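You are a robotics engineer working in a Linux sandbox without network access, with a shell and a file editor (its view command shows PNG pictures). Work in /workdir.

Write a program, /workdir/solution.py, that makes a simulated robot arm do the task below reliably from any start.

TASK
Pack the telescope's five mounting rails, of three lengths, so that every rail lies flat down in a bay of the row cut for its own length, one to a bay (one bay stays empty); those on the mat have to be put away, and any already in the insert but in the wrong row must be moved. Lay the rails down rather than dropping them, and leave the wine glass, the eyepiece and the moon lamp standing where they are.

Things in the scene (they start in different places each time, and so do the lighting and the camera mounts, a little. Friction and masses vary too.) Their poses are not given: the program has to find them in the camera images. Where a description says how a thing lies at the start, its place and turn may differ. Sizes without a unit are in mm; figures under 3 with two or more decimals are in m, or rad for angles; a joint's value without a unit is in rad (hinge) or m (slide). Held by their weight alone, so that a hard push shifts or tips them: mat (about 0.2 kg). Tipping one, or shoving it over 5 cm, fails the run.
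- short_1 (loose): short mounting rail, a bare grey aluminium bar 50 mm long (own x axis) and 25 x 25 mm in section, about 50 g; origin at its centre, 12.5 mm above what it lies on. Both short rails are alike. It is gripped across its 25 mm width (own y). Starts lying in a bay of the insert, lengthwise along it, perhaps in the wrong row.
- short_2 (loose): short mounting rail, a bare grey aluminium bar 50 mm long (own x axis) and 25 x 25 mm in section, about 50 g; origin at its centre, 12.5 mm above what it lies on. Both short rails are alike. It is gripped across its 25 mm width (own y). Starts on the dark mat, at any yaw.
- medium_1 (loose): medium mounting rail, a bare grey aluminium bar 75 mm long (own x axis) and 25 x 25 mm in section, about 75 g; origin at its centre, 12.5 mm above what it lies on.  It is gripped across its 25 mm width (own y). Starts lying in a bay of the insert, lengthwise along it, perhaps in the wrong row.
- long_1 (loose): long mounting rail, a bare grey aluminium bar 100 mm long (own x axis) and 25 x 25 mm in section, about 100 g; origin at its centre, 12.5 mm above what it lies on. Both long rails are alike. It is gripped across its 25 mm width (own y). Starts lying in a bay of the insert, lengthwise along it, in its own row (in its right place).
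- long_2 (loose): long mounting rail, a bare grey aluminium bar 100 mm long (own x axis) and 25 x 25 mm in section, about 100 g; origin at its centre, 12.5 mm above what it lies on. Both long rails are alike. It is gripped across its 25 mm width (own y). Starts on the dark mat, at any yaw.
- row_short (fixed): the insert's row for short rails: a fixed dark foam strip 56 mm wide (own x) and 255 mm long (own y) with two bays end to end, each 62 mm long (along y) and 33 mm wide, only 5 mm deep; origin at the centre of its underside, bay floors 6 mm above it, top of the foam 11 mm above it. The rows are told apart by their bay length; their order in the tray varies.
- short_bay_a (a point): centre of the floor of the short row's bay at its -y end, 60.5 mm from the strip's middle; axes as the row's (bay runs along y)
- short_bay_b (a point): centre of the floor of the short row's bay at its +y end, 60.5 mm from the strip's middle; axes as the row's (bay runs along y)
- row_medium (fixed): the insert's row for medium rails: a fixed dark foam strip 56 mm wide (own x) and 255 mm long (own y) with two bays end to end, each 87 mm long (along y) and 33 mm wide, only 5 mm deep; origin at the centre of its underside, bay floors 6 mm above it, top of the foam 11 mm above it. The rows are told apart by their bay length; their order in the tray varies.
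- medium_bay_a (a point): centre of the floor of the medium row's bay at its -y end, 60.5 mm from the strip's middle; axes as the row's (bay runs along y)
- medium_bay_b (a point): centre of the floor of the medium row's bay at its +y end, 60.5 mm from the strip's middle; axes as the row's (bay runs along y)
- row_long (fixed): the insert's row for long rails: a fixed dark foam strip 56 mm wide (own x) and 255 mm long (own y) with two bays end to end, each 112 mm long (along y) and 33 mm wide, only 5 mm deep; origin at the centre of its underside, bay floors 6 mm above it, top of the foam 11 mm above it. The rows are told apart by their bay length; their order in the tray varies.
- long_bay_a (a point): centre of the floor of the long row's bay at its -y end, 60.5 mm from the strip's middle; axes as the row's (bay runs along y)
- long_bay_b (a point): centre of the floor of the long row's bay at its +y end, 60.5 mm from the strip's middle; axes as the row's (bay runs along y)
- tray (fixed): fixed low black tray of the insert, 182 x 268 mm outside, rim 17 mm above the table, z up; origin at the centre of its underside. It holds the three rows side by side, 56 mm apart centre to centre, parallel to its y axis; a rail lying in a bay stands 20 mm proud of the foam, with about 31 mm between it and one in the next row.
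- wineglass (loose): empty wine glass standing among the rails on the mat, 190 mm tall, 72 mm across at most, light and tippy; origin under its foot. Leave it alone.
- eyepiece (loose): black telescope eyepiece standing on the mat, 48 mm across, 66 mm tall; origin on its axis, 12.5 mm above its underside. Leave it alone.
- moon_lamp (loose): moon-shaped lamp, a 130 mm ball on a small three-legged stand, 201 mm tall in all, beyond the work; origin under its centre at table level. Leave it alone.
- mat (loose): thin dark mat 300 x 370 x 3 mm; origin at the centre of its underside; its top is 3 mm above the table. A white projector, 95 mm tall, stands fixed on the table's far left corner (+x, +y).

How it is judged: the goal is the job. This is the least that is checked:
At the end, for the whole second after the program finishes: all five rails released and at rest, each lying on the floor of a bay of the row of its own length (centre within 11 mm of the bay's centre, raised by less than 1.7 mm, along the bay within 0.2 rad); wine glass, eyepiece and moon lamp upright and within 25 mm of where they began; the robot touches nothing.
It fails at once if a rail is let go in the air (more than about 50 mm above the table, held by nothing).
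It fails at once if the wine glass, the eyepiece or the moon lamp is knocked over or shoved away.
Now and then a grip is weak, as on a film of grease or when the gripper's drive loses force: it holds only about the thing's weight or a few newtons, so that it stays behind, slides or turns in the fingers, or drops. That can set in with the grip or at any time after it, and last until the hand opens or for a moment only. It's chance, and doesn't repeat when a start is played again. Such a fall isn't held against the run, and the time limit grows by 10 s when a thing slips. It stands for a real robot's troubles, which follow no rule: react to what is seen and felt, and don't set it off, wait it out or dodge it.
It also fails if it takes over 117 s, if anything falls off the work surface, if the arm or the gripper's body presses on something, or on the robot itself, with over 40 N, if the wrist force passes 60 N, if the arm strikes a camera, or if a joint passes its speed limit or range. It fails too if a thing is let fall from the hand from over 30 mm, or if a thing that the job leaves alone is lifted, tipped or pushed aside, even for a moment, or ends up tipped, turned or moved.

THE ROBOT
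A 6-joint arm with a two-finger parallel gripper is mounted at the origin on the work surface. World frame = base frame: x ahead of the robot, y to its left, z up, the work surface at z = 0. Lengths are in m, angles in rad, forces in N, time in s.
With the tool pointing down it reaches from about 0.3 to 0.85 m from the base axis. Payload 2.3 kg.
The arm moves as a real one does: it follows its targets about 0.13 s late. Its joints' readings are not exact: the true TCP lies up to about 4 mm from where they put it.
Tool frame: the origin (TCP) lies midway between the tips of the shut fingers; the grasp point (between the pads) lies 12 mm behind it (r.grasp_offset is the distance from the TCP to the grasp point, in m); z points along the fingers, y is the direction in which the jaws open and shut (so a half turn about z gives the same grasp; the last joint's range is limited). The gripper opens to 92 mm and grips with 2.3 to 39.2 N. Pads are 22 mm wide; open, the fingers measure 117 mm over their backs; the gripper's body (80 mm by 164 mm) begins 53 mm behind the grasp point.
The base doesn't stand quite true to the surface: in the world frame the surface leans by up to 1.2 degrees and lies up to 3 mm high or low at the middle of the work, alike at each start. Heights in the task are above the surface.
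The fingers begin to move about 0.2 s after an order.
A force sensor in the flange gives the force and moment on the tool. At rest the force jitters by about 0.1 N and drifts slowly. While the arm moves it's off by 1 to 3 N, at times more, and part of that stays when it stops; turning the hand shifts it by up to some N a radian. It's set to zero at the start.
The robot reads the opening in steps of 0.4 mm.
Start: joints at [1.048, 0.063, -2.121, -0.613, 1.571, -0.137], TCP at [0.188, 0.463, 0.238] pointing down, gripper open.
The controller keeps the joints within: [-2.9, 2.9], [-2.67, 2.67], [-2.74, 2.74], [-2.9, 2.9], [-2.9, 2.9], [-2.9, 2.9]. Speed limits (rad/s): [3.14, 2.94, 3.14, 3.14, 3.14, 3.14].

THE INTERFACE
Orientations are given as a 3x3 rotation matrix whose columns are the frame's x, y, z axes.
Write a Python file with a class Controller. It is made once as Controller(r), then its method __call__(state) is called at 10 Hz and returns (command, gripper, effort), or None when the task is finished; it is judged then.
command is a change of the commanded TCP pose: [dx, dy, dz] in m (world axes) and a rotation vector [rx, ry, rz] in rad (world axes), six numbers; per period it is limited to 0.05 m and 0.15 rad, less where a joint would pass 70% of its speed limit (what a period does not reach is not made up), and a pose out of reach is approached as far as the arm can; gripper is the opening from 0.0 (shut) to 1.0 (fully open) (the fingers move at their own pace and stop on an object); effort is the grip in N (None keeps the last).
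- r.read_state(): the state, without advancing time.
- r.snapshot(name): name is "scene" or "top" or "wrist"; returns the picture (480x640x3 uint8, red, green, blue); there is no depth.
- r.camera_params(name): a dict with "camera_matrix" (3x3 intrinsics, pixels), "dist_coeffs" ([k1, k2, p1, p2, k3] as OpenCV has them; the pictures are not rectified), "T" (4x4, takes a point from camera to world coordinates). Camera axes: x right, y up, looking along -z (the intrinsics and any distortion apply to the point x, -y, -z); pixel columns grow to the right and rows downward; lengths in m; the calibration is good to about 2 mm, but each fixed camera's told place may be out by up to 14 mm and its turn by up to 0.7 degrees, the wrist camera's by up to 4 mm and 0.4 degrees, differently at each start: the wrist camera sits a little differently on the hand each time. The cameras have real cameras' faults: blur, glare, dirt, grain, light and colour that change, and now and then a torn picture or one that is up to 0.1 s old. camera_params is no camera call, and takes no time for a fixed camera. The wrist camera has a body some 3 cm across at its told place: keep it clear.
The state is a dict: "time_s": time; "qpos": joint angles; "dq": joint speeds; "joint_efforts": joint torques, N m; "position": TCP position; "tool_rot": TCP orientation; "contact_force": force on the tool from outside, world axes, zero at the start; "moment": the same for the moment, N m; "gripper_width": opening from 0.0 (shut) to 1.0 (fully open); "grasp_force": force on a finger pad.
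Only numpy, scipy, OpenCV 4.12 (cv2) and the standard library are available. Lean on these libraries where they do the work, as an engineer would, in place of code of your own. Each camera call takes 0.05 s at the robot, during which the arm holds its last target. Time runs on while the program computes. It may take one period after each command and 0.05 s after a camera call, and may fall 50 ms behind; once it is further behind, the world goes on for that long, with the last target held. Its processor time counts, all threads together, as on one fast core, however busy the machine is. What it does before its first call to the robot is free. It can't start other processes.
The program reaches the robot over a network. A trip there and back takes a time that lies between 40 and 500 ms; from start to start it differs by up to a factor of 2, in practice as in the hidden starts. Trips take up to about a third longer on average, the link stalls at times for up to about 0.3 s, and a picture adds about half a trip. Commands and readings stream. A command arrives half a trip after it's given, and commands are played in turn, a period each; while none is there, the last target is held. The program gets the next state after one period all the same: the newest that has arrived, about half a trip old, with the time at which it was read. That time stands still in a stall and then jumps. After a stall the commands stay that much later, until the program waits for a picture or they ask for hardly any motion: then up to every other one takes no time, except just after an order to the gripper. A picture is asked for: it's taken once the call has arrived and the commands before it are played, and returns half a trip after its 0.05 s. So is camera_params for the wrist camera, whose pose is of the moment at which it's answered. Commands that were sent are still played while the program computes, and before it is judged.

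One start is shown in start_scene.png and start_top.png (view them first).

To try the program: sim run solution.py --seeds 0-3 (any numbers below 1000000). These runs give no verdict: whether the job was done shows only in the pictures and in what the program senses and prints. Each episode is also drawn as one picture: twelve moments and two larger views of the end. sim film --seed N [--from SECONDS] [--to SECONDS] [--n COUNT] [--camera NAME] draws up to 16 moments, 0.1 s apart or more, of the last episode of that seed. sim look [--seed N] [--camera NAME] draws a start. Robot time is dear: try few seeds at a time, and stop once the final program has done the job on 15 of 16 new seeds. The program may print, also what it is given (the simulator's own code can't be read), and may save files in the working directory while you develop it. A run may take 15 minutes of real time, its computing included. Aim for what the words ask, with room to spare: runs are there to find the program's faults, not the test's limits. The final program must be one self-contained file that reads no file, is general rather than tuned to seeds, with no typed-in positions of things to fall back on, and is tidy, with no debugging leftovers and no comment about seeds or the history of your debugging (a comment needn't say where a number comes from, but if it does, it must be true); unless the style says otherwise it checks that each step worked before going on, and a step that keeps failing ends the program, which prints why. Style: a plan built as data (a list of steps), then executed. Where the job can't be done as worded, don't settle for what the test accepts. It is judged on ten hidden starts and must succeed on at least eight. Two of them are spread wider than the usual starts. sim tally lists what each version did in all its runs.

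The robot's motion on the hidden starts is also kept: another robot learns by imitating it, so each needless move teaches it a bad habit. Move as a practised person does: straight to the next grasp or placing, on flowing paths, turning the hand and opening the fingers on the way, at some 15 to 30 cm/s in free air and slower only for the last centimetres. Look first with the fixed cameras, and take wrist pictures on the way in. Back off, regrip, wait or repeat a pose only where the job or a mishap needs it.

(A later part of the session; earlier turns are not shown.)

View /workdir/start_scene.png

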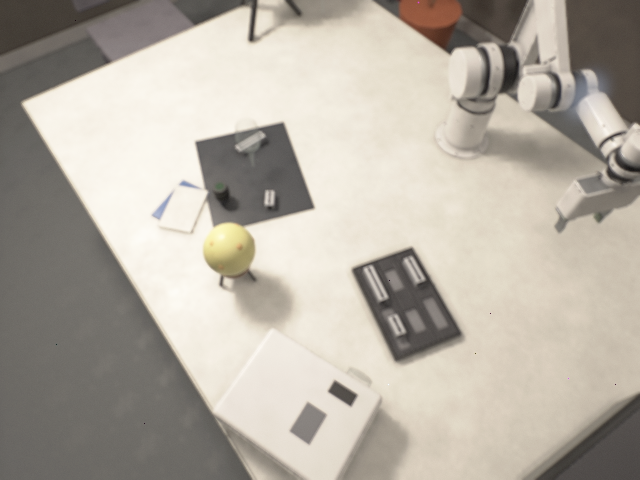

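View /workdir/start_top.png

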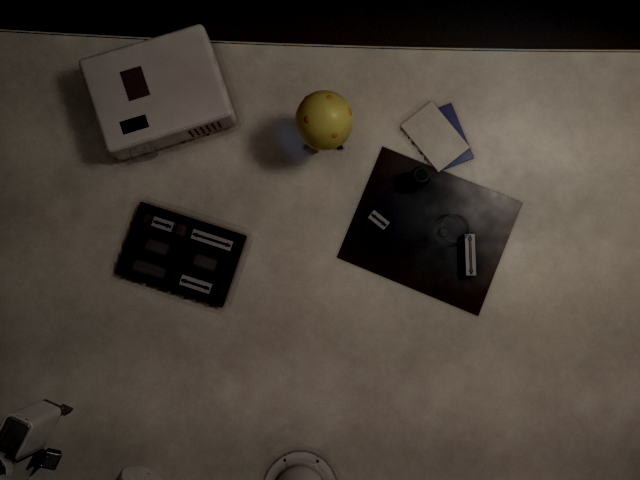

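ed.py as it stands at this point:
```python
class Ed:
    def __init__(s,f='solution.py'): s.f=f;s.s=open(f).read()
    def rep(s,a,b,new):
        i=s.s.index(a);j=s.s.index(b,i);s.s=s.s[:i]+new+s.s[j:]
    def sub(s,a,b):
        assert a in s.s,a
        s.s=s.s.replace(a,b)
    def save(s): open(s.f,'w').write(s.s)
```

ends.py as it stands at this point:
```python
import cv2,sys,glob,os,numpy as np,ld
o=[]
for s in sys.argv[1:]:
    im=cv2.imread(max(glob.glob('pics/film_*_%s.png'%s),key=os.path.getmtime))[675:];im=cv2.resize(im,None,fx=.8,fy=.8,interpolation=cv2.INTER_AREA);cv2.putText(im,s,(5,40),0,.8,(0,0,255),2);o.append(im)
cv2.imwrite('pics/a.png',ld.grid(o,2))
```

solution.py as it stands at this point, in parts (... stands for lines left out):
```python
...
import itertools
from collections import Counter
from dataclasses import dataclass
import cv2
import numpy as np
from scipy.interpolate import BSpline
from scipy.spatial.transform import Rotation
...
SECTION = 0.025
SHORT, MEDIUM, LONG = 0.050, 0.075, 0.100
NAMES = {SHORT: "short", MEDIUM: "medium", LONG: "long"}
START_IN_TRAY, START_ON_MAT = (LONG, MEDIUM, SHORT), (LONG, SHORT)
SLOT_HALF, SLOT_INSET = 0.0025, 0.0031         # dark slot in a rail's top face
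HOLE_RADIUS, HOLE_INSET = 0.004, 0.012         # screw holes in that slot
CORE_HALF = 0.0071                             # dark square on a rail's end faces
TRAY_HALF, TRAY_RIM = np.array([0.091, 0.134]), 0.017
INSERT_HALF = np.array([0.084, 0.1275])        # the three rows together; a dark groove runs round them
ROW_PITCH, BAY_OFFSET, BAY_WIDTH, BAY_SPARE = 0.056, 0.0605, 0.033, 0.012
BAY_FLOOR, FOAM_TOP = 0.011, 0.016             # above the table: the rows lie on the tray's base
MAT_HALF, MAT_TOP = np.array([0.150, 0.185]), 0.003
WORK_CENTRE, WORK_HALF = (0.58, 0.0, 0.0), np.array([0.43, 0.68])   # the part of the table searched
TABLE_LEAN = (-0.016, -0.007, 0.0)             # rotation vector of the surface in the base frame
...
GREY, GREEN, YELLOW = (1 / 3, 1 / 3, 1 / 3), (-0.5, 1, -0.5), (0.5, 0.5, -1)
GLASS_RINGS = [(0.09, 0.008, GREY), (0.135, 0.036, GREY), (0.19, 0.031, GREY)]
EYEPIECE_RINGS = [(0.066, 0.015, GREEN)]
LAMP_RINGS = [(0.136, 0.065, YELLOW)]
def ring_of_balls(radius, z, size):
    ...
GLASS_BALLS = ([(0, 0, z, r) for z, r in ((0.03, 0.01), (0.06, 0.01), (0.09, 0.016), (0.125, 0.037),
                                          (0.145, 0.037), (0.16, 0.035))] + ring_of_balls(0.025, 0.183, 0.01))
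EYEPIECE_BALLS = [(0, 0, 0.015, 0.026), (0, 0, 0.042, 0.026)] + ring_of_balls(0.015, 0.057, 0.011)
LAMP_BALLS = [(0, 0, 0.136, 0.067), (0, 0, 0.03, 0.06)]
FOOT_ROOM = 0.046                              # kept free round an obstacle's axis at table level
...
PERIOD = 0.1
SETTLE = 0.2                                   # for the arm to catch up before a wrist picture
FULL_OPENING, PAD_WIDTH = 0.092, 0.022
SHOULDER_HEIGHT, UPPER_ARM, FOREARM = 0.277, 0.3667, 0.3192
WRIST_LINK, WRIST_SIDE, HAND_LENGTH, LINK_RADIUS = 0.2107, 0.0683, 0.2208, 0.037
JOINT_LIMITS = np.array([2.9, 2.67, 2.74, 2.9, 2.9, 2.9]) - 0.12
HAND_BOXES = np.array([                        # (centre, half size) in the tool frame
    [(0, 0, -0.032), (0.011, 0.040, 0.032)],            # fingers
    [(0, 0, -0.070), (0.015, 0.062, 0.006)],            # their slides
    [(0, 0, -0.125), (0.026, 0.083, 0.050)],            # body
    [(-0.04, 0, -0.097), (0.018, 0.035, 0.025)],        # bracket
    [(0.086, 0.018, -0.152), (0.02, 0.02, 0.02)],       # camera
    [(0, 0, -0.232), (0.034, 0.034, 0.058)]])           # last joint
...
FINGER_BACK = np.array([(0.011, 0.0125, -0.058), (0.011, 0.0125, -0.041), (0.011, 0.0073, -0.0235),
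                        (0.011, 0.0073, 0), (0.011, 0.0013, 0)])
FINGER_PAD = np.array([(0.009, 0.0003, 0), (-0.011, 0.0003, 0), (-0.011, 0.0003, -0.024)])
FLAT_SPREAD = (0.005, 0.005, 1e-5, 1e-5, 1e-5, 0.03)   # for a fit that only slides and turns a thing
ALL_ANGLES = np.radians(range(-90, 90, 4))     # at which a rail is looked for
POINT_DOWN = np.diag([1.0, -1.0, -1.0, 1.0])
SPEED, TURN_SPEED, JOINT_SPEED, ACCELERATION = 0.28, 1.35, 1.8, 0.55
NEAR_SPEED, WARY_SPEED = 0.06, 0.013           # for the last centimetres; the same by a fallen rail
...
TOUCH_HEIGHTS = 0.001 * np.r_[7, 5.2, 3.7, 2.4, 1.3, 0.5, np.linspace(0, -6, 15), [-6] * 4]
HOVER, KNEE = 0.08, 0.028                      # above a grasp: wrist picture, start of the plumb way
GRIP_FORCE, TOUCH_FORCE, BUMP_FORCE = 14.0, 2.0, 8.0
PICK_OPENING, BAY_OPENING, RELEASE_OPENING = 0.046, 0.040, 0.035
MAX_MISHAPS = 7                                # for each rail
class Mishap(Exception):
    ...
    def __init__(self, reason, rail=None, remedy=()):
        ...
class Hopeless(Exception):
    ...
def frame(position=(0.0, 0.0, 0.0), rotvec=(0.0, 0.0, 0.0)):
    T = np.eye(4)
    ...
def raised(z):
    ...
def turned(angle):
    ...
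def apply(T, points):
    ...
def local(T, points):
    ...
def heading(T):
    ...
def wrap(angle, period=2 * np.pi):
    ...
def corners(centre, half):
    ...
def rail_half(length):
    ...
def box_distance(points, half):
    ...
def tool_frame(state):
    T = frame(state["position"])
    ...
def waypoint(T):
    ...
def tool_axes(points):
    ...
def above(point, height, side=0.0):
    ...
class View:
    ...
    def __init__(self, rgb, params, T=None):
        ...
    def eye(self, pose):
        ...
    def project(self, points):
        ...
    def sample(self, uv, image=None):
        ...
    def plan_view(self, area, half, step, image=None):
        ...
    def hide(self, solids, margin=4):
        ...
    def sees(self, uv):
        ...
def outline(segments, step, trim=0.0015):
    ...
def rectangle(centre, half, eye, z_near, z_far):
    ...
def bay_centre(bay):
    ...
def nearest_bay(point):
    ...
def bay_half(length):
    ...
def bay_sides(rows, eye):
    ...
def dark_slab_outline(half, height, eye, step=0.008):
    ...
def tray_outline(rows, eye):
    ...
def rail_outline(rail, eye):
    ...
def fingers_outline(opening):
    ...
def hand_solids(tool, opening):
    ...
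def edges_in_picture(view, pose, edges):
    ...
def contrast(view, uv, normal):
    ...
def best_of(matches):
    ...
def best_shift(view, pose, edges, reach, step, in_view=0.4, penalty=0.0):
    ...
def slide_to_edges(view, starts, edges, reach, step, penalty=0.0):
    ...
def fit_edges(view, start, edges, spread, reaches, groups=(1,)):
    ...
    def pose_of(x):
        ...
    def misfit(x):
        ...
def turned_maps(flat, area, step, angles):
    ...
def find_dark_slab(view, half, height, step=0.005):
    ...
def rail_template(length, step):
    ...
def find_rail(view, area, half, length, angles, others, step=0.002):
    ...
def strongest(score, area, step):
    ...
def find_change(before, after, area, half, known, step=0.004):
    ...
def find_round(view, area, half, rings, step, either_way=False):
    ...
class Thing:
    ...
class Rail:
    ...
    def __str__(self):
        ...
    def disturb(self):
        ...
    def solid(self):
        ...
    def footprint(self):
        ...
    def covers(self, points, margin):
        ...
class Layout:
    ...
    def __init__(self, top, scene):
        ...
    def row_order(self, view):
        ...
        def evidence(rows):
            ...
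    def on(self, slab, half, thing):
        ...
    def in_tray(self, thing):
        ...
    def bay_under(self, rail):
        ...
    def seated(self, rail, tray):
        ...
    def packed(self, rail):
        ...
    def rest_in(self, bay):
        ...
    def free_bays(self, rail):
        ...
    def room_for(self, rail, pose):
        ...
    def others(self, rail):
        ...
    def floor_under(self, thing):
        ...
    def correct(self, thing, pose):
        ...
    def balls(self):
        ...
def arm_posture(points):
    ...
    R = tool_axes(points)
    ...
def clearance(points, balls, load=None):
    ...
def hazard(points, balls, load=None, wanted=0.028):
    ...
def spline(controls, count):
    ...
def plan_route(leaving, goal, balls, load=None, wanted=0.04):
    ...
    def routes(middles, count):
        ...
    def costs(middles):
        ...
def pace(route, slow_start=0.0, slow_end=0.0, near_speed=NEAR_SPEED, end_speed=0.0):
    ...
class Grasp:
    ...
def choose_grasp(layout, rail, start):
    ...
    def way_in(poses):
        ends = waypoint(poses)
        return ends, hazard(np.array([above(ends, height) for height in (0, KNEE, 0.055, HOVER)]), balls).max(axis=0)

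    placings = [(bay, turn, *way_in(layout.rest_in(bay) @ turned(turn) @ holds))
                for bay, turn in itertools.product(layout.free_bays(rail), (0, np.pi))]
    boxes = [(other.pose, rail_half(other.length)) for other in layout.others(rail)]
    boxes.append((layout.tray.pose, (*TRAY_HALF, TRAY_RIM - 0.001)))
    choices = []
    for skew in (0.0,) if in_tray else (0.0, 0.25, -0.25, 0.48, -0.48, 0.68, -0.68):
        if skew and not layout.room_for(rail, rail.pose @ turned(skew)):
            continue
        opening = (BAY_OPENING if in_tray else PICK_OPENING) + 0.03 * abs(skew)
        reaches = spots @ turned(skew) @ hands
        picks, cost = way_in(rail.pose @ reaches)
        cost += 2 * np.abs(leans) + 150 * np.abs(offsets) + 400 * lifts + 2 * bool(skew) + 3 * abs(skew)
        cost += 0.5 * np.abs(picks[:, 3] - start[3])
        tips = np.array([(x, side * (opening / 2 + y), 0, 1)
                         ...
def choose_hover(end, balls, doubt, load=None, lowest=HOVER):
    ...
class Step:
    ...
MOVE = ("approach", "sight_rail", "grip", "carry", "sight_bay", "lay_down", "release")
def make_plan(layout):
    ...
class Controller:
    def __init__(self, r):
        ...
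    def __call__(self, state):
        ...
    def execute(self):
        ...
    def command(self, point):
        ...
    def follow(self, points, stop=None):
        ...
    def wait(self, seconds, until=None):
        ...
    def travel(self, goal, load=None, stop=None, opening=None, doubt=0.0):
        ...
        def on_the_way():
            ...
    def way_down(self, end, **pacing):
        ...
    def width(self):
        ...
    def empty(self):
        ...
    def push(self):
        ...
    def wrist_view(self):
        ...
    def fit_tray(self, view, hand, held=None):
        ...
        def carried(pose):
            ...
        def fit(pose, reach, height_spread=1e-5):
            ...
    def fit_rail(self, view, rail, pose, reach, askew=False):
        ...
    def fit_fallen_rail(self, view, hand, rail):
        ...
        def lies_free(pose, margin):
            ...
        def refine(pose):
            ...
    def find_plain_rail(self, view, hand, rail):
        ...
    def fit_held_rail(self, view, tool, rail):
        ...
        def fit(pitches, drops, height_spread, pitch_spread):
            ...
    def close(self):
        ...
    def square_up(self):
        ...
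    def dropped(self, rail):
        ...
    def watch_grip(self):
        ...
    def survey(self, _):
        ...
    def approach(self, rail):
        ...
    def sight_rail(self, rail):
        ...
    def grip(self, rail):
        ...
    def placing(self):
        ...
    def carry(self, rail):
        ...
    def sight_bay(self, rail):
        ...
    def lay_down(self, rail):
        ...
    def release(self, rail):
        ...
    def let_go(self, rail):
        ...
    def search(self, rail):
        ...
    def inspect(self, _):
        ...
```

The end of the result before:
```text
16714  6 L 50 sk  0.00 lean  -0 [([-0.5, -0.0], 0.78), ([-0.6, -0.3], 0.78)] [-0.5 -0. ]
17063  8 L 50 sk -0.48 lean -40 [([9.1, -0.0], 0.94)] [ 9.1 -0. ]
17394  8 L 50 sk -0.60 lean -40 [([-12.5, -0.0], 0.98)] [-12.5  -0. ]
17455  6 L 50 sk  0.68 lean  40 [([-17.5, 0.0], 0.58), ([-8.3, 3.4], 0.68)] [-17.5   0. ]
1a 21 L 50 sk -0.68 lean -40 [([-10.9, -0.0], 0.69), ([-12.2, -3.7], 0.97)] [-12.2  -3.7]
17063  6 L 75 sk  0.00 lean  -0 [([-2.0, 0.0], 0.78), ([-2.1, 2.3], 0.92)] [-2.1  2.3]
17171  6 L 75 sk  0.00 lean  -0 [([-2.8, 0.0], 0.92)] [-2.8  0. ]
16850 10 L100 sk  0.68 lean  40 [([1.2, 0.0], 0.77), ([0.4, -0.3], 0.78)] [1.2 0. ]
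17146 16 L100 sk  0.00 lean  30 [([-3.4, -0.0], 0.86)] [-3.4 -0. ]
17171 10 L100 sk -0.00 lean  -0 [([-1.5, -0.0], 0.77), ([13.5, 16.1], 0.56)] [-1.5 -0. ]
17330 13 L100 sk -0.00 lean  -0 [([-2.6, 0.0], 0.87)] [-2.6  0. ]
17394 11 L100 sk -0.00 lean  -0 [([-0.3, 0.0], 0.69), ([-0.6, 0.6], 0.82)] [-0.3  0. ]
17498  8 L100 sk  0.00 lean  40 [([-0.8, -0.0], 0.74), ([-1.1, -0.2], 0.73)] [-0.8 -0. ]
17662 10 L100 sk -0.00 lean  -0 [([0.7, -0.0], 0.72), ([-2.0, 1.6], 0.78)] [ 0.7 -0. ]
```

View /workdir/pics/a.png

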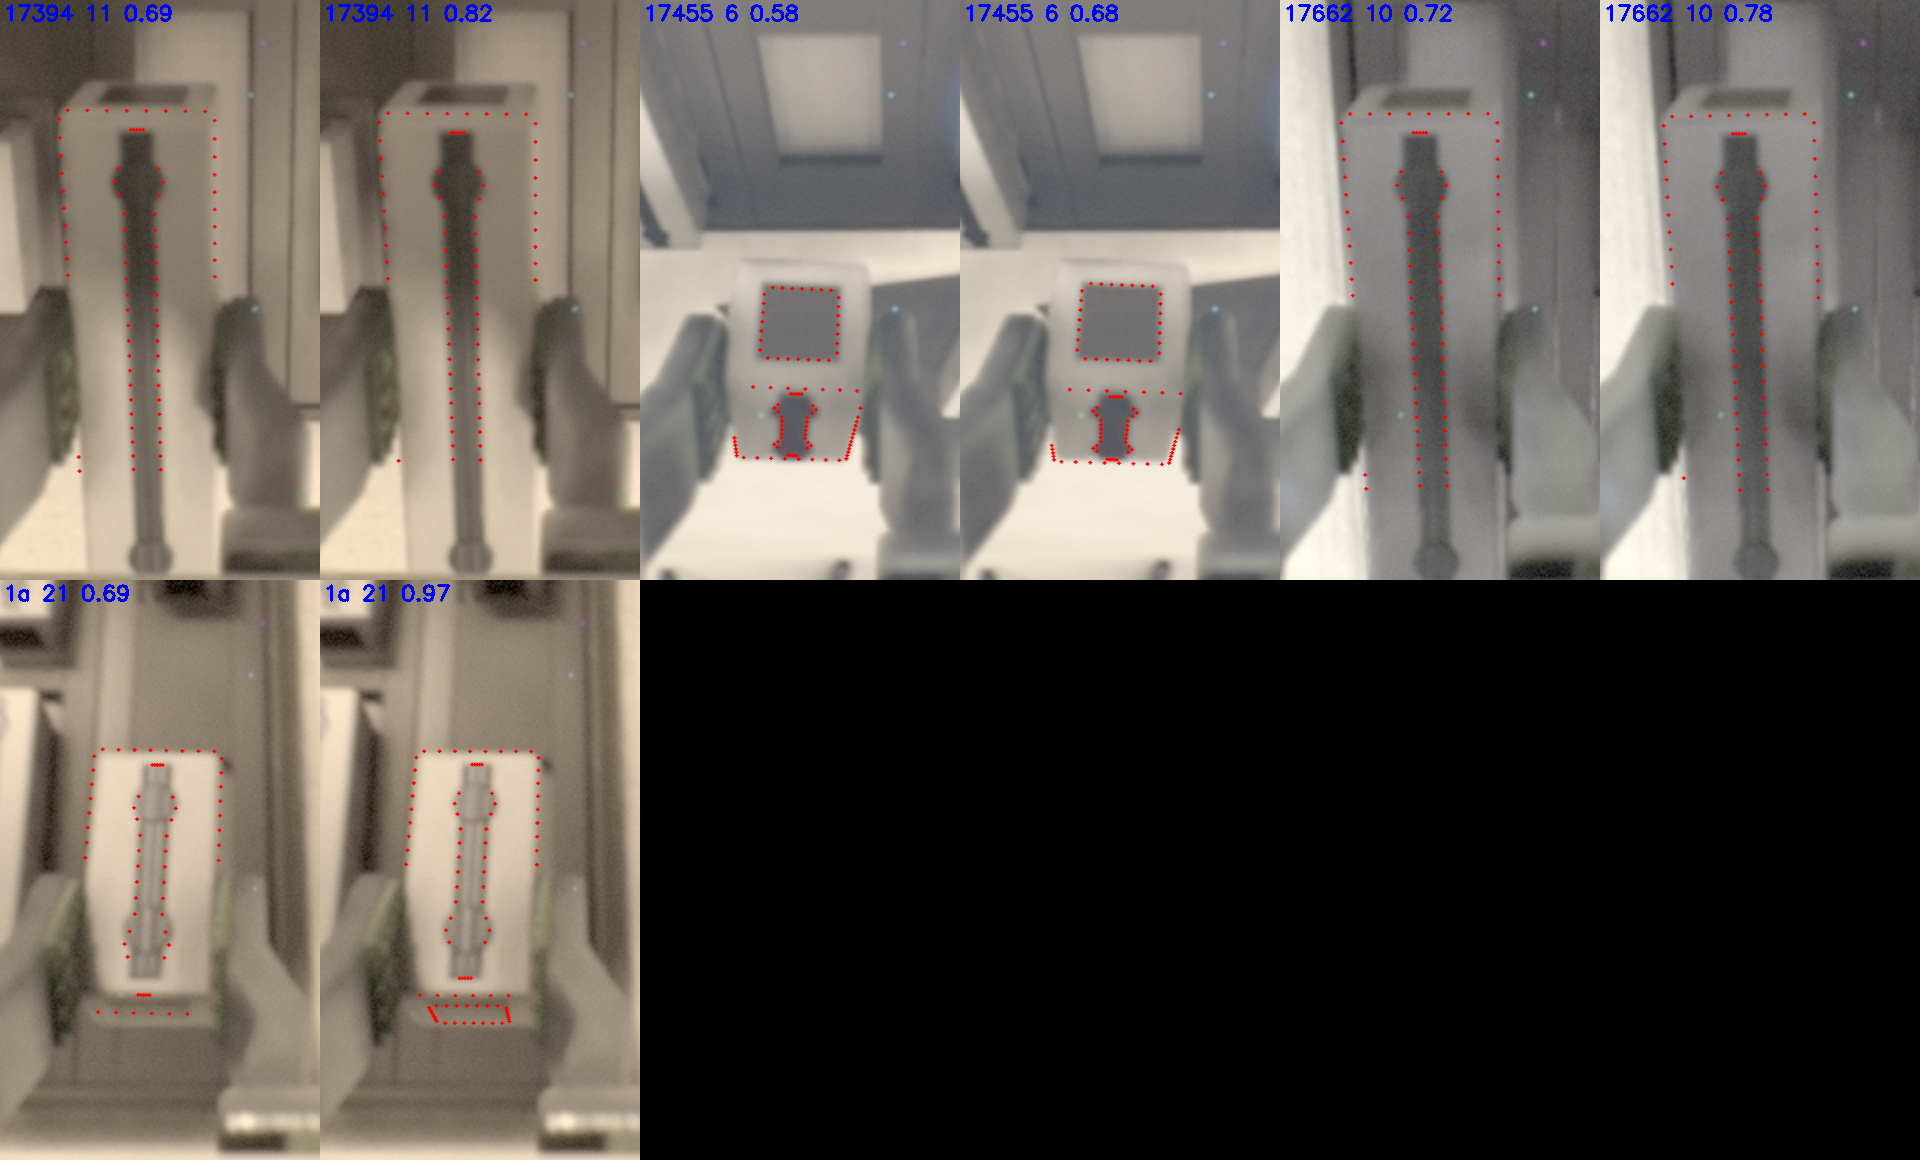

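```bash
cd /workdir && python3 s2.py > s2a.txt; python3 - <<'E'
from ed import Ed
e=Ed()
e.sub('''        cost += 0.5 * np.abs(picks[:, 3] - start[3])
''','''        cost += 0.5 * np.abs(picks[:, 3] - start[3]) + 3 * np.maximum(leans, 0) ** 2      # a low camera sees less
''')
e.save()
E
python3 s2.py > s2b.txt; diff s2a.txt s2b.txt | cut -c1-110; for f in s2a s2b; do grep -o "(-[34]0," $f.txt | wc -l;  grep -o "([34]0," $f.txt | wc -l; done
```

```text
2,3c2,3
< 16432 [ 26.  28. 173.  -0.] 129  s(-20,0.00) l(20,-0.48) | unseen eyepiece gap 173.0 232
< 16580 [26. 22. 59. -0.] 142  s(-30,0.00) l(-10,0.00) | unseen eyepiece gap 59.0 152
---
> 16432 [ 23.  28. 164.  -0.] 130  s(-10,0.00) l(20,-0.48) | unseen eyepiece gap 164.0 232
> 16580 [23. 22. 36. -0.] 145  s(-20,0.00) l(-10,0.00) | unseen eyepiece gap 26.0 152
7,8c7,8
< 16752 [30. 45. -0.] 171  s(-40,0.25) l(30,-0.25) | unseen eyepiece gap - 0
< 16790 [30. 34. 42. -0.] 187  s(0,0.00) l(40,-0.25) | unseen eyepiece gap 21.0 187
---
> 16752 [24. 44. -0.] 173  s(-20,0.48) l(10,-0.48) | unseen eyepiece gap - 0
> 16790 [30. 24. 42. -0.] 186  s(0,0.00) l(40,-0.25) | unseen eyepiece gap 21.0 187
12,13c12,13
< 16869 [ 22.  33. 125.  -0.] 173  s(0,0.00) l(-40,0.00) | unseen eyepiece gap 125.0 221
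< 16895 [ 19.  37. 147.  -0.] 137  s(-30,0.00) l(-10,0.00) | unseen eyepiece gap 147.0 225
---
> 16869 [ 21.  79. 156.  -0.] 172  s(0,0.00) l(40,-0.68) | unseen eyepiece gap 156.0 221
> 16895 [ 29.  38. 147.  -0.] 135  s(-20,0.48) l(-10,0.00) | unseen eyepiece gap 147.0 225
16c16
< 16964 [ 32.  85. 139.  -0.] 135  s(-30,0.00) l(-30,0.48) | unseen eyepiece gap 139.0 191
---
> 16964 [ 22. 106. 139.  -0.] 135  s(-20,0.00) l(-20,0.68) | unseen eyepiece gap 139.0 191
21c21
< 17068 [ 26.  30. 126.  -0.] 150  s(-20,0.00) l(-40,0.00) | unseen eyepiece gap 126.0 215
---
> 17068 [ 25.  35. 144.  -0.] 151  s(-10,0.00) l(-40,0.00) | unseen eyepiece gap 144.0 215
47c47
< p15 [ 22. 178.  59.  -0.] 182  s(-30,0.00) l(-40,0.68) | unseen eyepiece gap 59.0 168
---
> p15 [ 31. 178.  46.  -0.] 190  s(-30,0.00) l(-40,0.48) | unseen eyepiece gap 46.0 168
18
12
12
12
```

```bash
cd /workdir && python3 - <<'E'
from ed import Ed
e=Ed()
e.sub(" + 3 * np.maximum(leans, 0) ** 2      # a low camera sees less","")
e.save()
E
md5sum solution.py; sim run solution.py --seeds 112-115 | grep -v drawn; python3 ends.py 112 113 114 115
```

View /workdir/pics/a.png

```text
4a29975400825455db083ee06677bbc0  solution.py
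seed 112: ran (35.95 s, 0.68 s of it while the program computed)
  peaks (forces smoothed over 0.04 s; joint_speed as a share of its limit): {'wrist_N': 10.28, 'joint_speed': 0.37}
  printed:
    All five rails lie in their bays.
seed 113: ran (47.73 s, 0.91 s of it while the program computed)
  peaks (forces smoothed over 0.04 s; joint_speed as a share of its limit): {'wrist_N': 14.85, 'joint_speed': 0.31}
  printed:
    All five rails lie in their bays.
seed 114: ran (39.4 s, 0.75 s of it while the program computed)
  peaks (forces smoothed over 0.04 s; joint_speed as a share of its limit): {'wrist_N': 12.8, 'joint_speed': 0.39}
  printed:
    All five rails lie in their bays.
seed 115: ran (45.26 s, 0.68 s of it while the program computed)
  peaks (forces smoothed over 0.04 s; joint_speed as a share of its limit): {'wrist_N': 12.5, 'joint_speed': 0.43}
  printed:
    All five rails lie in their bays.
4 run
```

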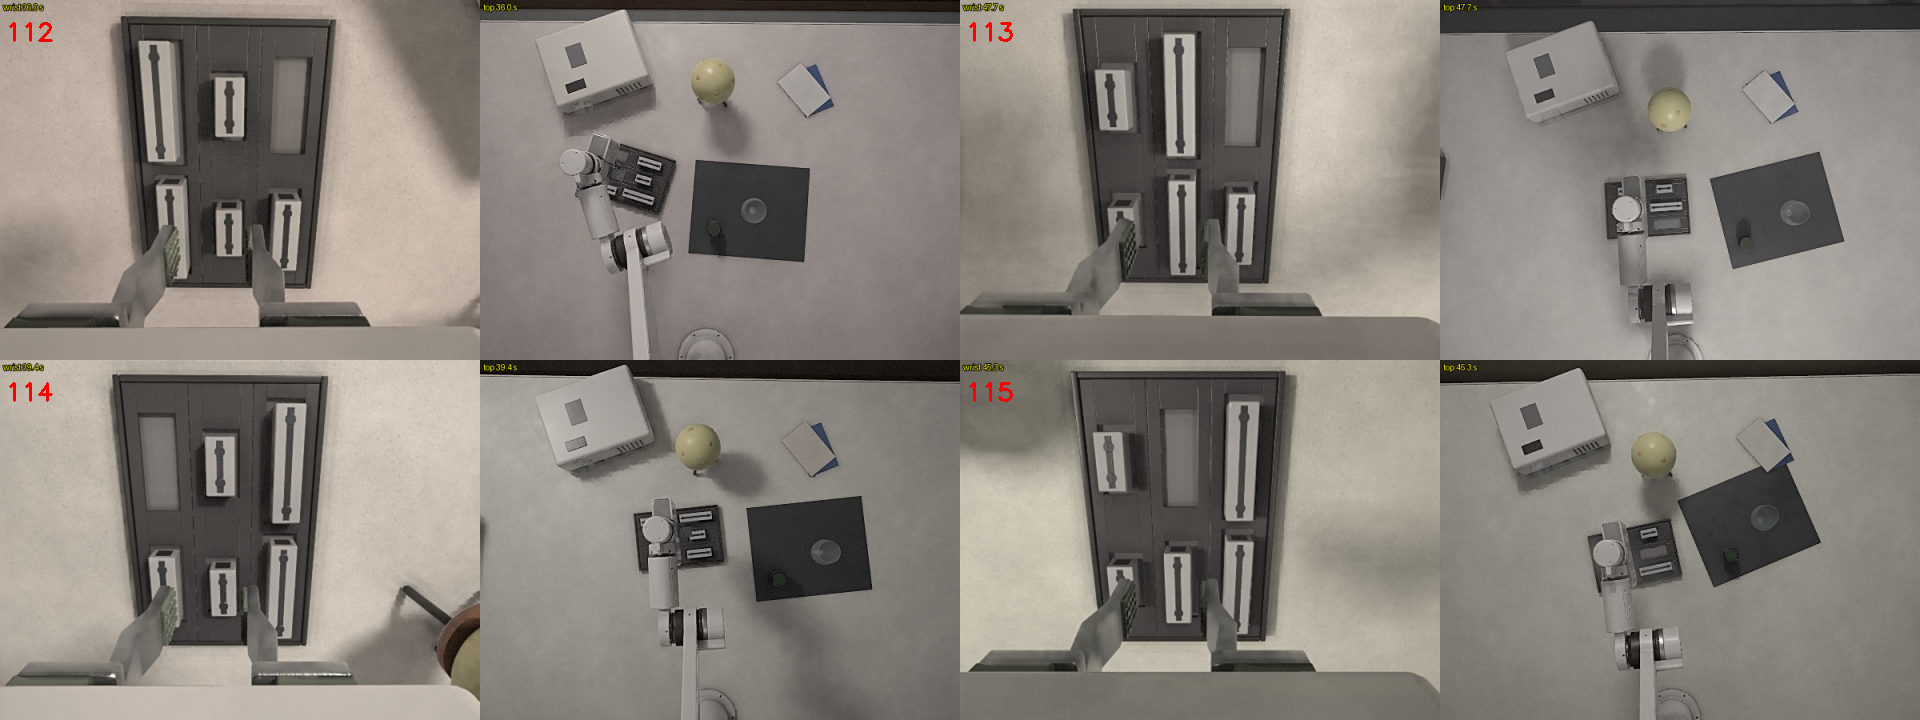

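```bash
cd /workdir && sim run solution.py --seeds 116-119 | grep -v drawn; python3 ends.py 116 117 118 119; sim tally | tail -1
```

View /workdir/pics/a.png

```text
seed 116: ran (41.82 s, 0.85 s of it while the program computed)
  peaks (forces smoothed over 0.04 s; joint_speed as a share of its limit): {'wrist_N': 12.19, 'joint_speed': 0.42}
  printed:
    All five rails lie in their bays.
seed 117: ran (49.1 s, 0.68 s of it while the program computed)
  peaks (forces smoothed over 0.04 s; joint_speed as a share of its limit): {'wrist_N': 14.01, 'joint_speed': 0.27}
  printed:
    All five rails lie in their bays.
seed 118: ran (37.81 s, 0.95 s of it while the program computed)
  peaks (forces smoothed over 0.04 s; joint_speed as a share of its limit): {'wrist_N': 16.64, 'joint_speed': 0.44}
  printed:
    All five rails lie in their bays.
seed 119: ran (49.55 s, 1.07 s of it while the program computed)
  peaks (forces smoothed over 0.04 s; joint_speed as a share of its limit): {'wrist_N': 12.35, 'joint_speed': 0.32}
  printed:
    All five rails lie in their bays.
4 run
version 24, solution.py as it stands: 8 runs, on seeds 112-119; peak wrist force 17 N, highest fall 0 mm, largest shift of a thing to be left alone 0 mm
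```

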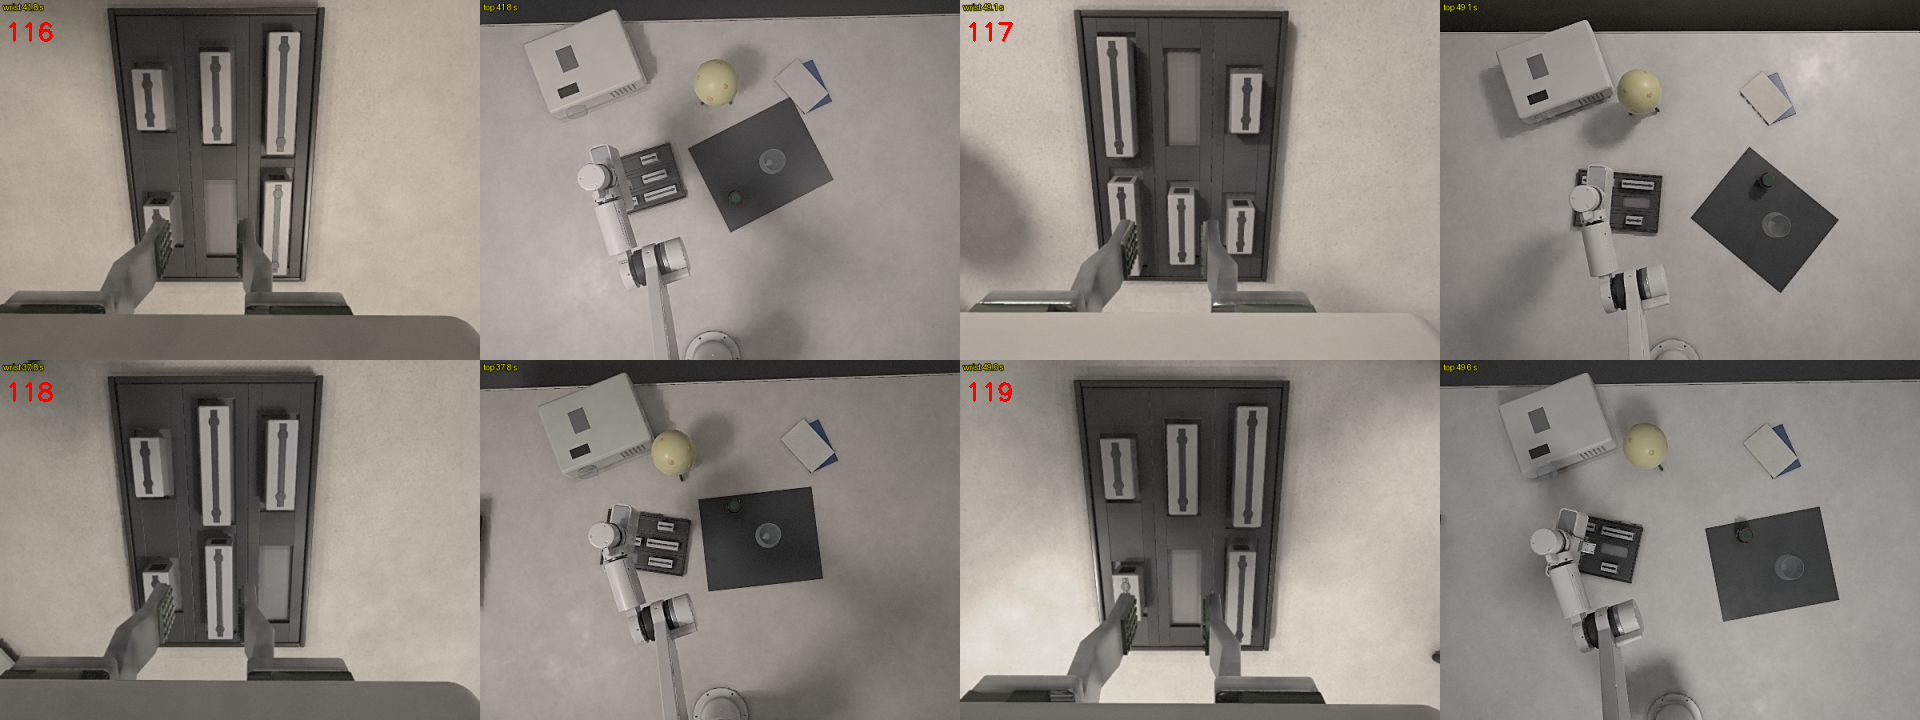

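```bash
cd /workdir && sim run solution.py --seeds 120-123 | grep -v drawn; python3 ends.py 120 121 122 123
```

View /workdir/pics/a.png

```text
seed 120: ran (45.13 s, 1.08 s of it while the program computed)
  peaks (forces smoothed over 0.04 s; joint_speed as a share of its limit): {'wrist_N': 14.36, 'joint_speed': 0.4}
  printed:
    19.1 s, carry: the short rail slipped out of the hand
    All five rails lie in their bays.
seed 121: ran (47.21 s, 0.91 s of it while the program computed)
  peaks (forces smoothed over 0.04 s; joint_speed as a share of its limit): {'wrist_N': 13.81, 'joint_speed': 0.27}
  printed:
    All five rails lie in their bays.
seed 122: ran (40.04 s, 0.78 s of it while the program computed)
  peaks (forces smoothed over 0.04 s; joint_speed as a share of its limit): {'wrist_N': 10.11, 'joint_speed': 0.53}
  printed:
    All five rails lie in their bays.
seed 123: ran (34.43 s, 0.8 s of it while the program computed)
  peaks (forces smoothed over 0.04 s; joint_speed as a share of its limit): {'wrist_N': 9.28, 'joint_speed': 0.3}
  printed:
    All five rails lie in their bays.
4 run
```

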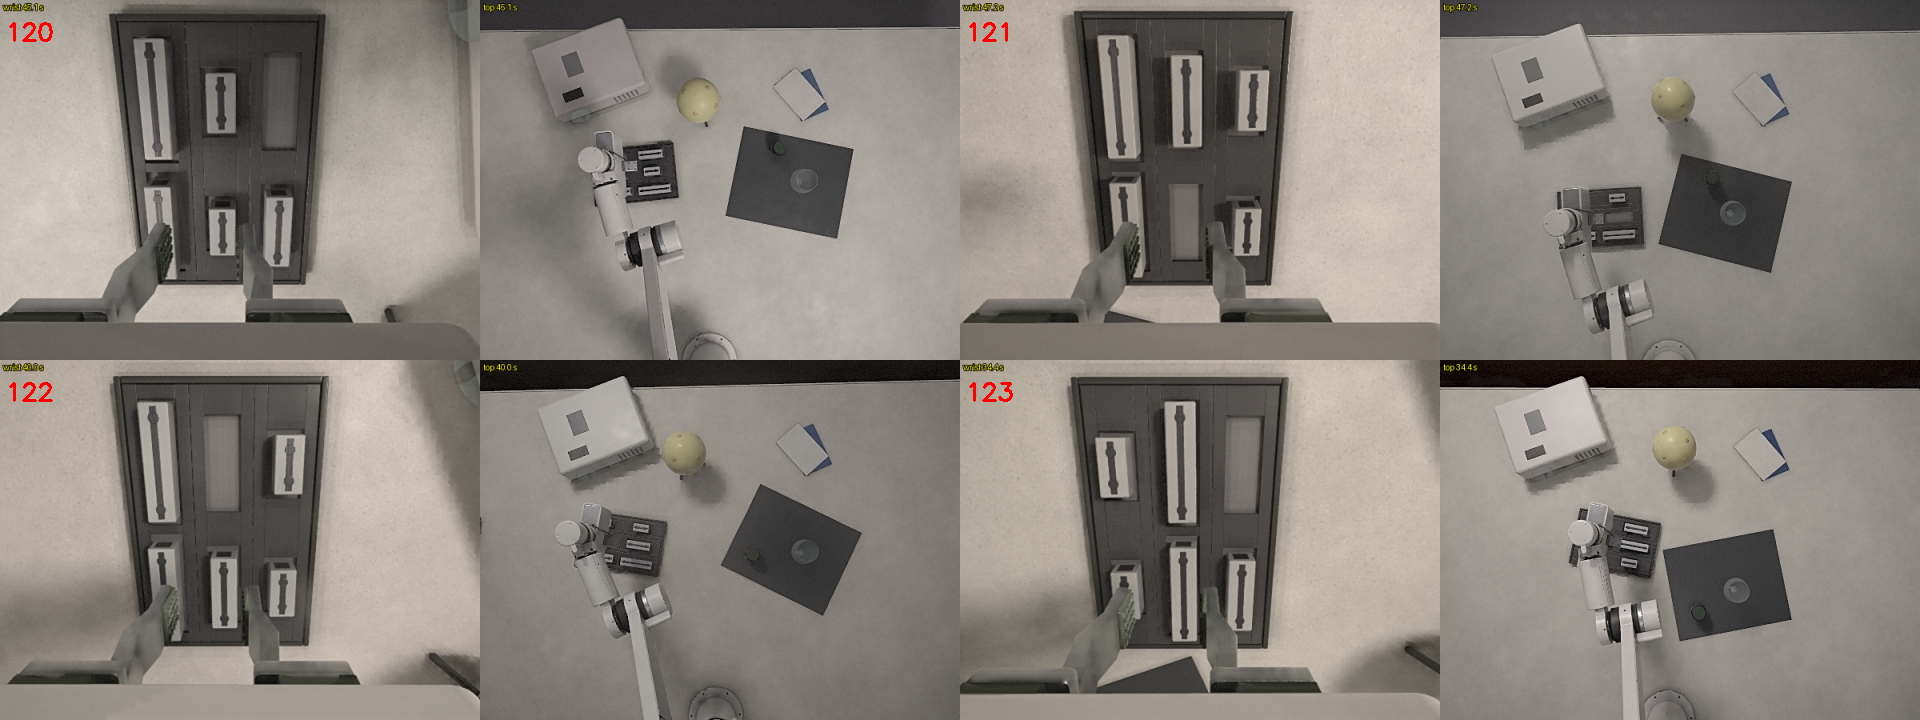

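```bash
cd /workdir && sim run solution.py --seeds 124-127 | grep -v drawn; python3 ends.py 124 125 126 127; sim tally | tail -1; md5sum solution.py; sim film --seed 120 --from 17 --to 24.5 --n 16 --camera wrist; cp $(ls -t pics/part_*_120.png | head -1) pics/b.png
```

View /workdir/pics/a.png

View /workdir/pics/b.png

```text
seed 124: ran (38.71 s, 0.9 s of it while the program computed)
  peaks (forces smoothed over 0.04 s; joint_speed as a share of its limit): {'wrist_N': 12.05, 'joint_speed': 0.56}
  printed:
    All five rails lie in their bays.
seed 125: ran (34.85 s, 0.85 s of it while the program computed)
  peaks (forces smoothed over 0.04 s; joint_speed as a share of its limit): {'wrist_N': 9.6, 'joint_speed': 0.53}
  printed:
    All five rails lie in their bays.
seed 126: ran (86.18 s, 2.34 s of it while the program computed)
  peaks (forces smoothed over 0.04 s; joint_speed as a share of its limit): {'wrist_N': 34.56, 'joint_speed': 0.32}
  printed:
    42.0 s, lay_down: the long rail met something 7 mm above the floor of the bay
    45.3 s, lay_down: the long rail met something 7 mm above the floor of the bay
    54.3 s, lay_down: the long rail met something 5 mm above the floor of the bay
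    57.7 s, lay_down: the long rail met something 7 mm above the floor of the bay
    64.1 s, carry: the long rail slipped out of the hand
    72.1 s, lay_down: the long rail met something 5 mm above the floor of the bay
    75.6 s, lay_down: the long rail met something 4 mm above the floor of the bay
    84.5 s, lay_down: the long rail met something 6 mm above the floor of the bay
    Giving up: it keeps failing.
seed 127: ran (48.44 s, 0.87 s of it while the program computed)
  peaks (forces smoothed over 0.04 s; joint_speed as a share of its limit): {'wrist_N': 15.1, 'joint_speed': 0.35}
  printed:
    All five rails lie in their bays.
4 run
version 24, solution.py as it stands: 16 runs, on seeds 112-127; peak wrist force 35 N, highest fall 0 mm, largest shift of a thing to be left alone 0 mm
4a29975400825455db083ee06677bbc0  solution.py
picture: /workdir/pics/part_3_120.png
```

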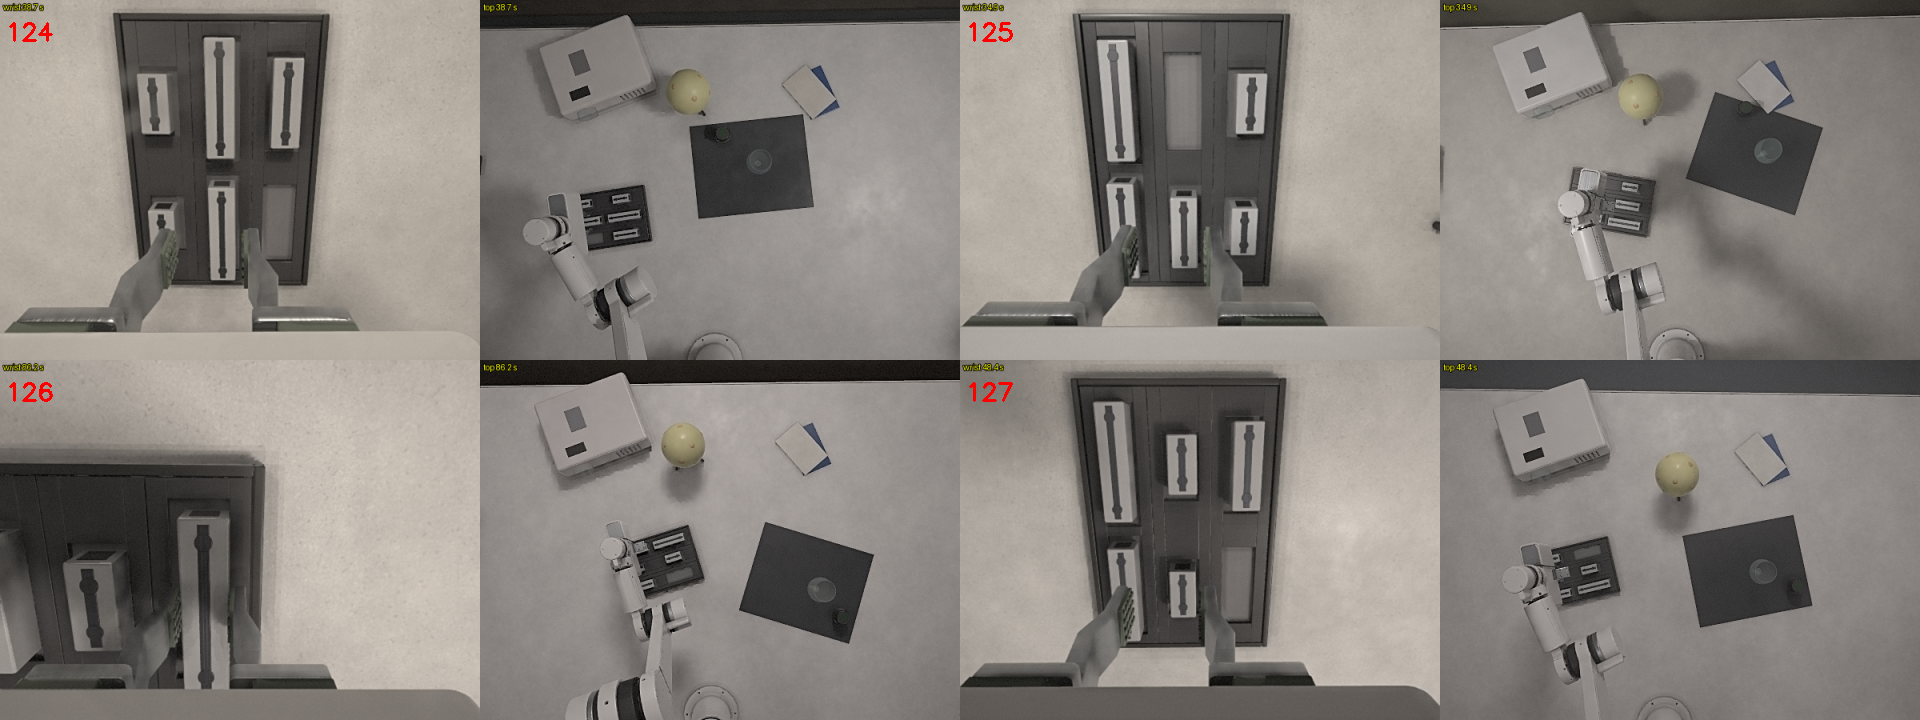

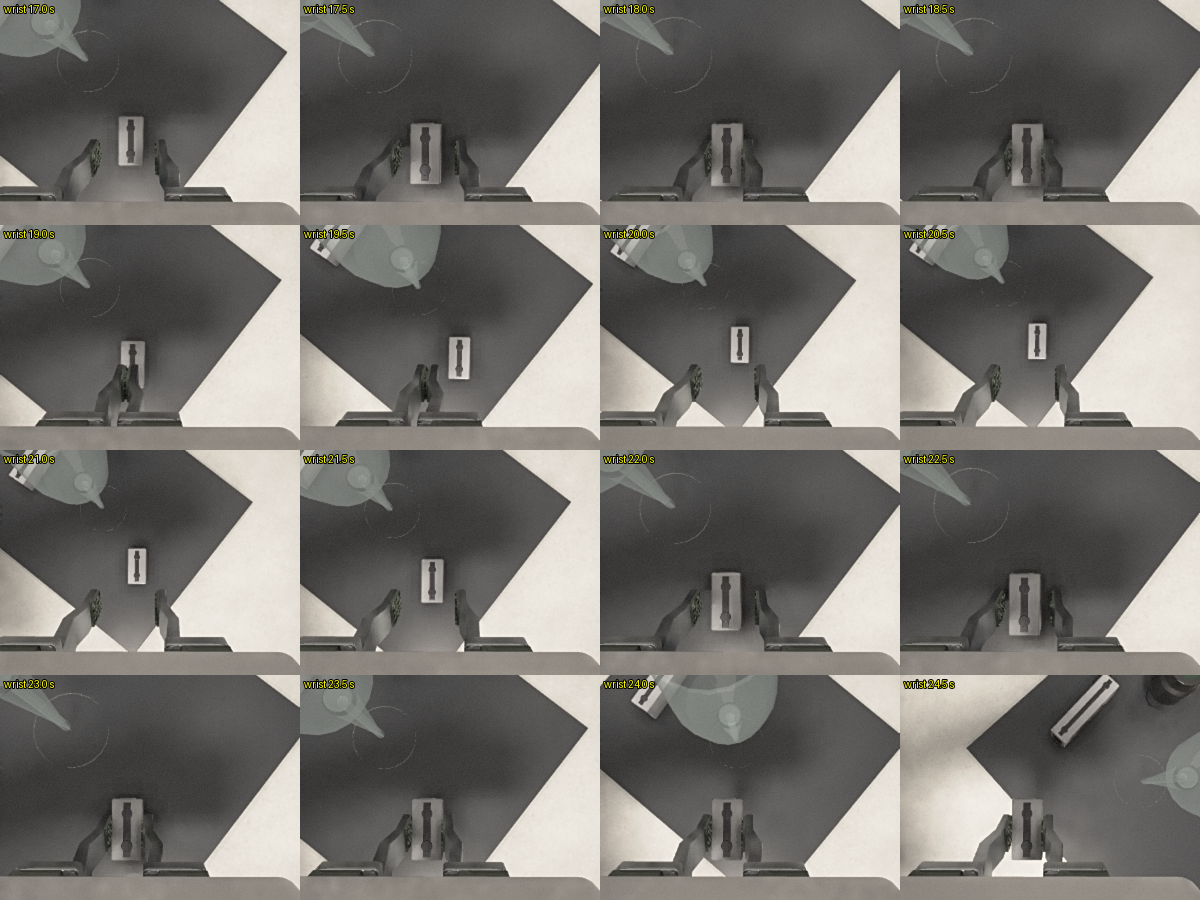

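```bash
cd /workdir && sim film --seed 126 --from 39.5 --to 58 --n 16 --camera wrist; cp $(ls -t pics/part_*_126.png | head -1) pics/b.png; grep -n "import\|open(\|dbg\|seed" solution.py; md5sum solution.py
```

View /workdir/pics/b.png

```text
picture: /workdir/pics/part_4_126.png
7:import itertools
8:from collections import Counter
9:from dataclasses import dataclass
11:import cv2
12:import numpy as np
13:from scipy.interpolate import BSpline
14:from scipy.spatial.transform import Rotation
4a29975400825455db083ee06677bbc0  solution.py
```

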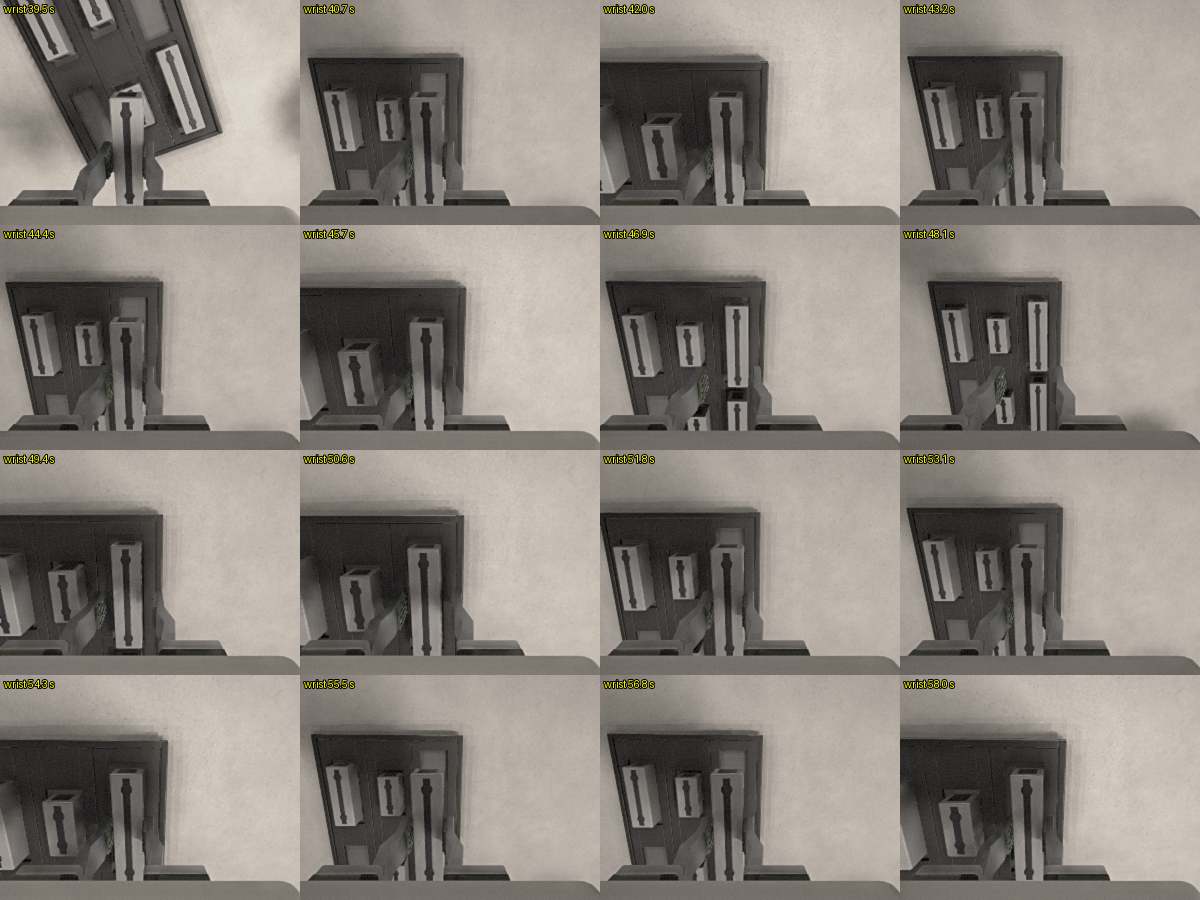

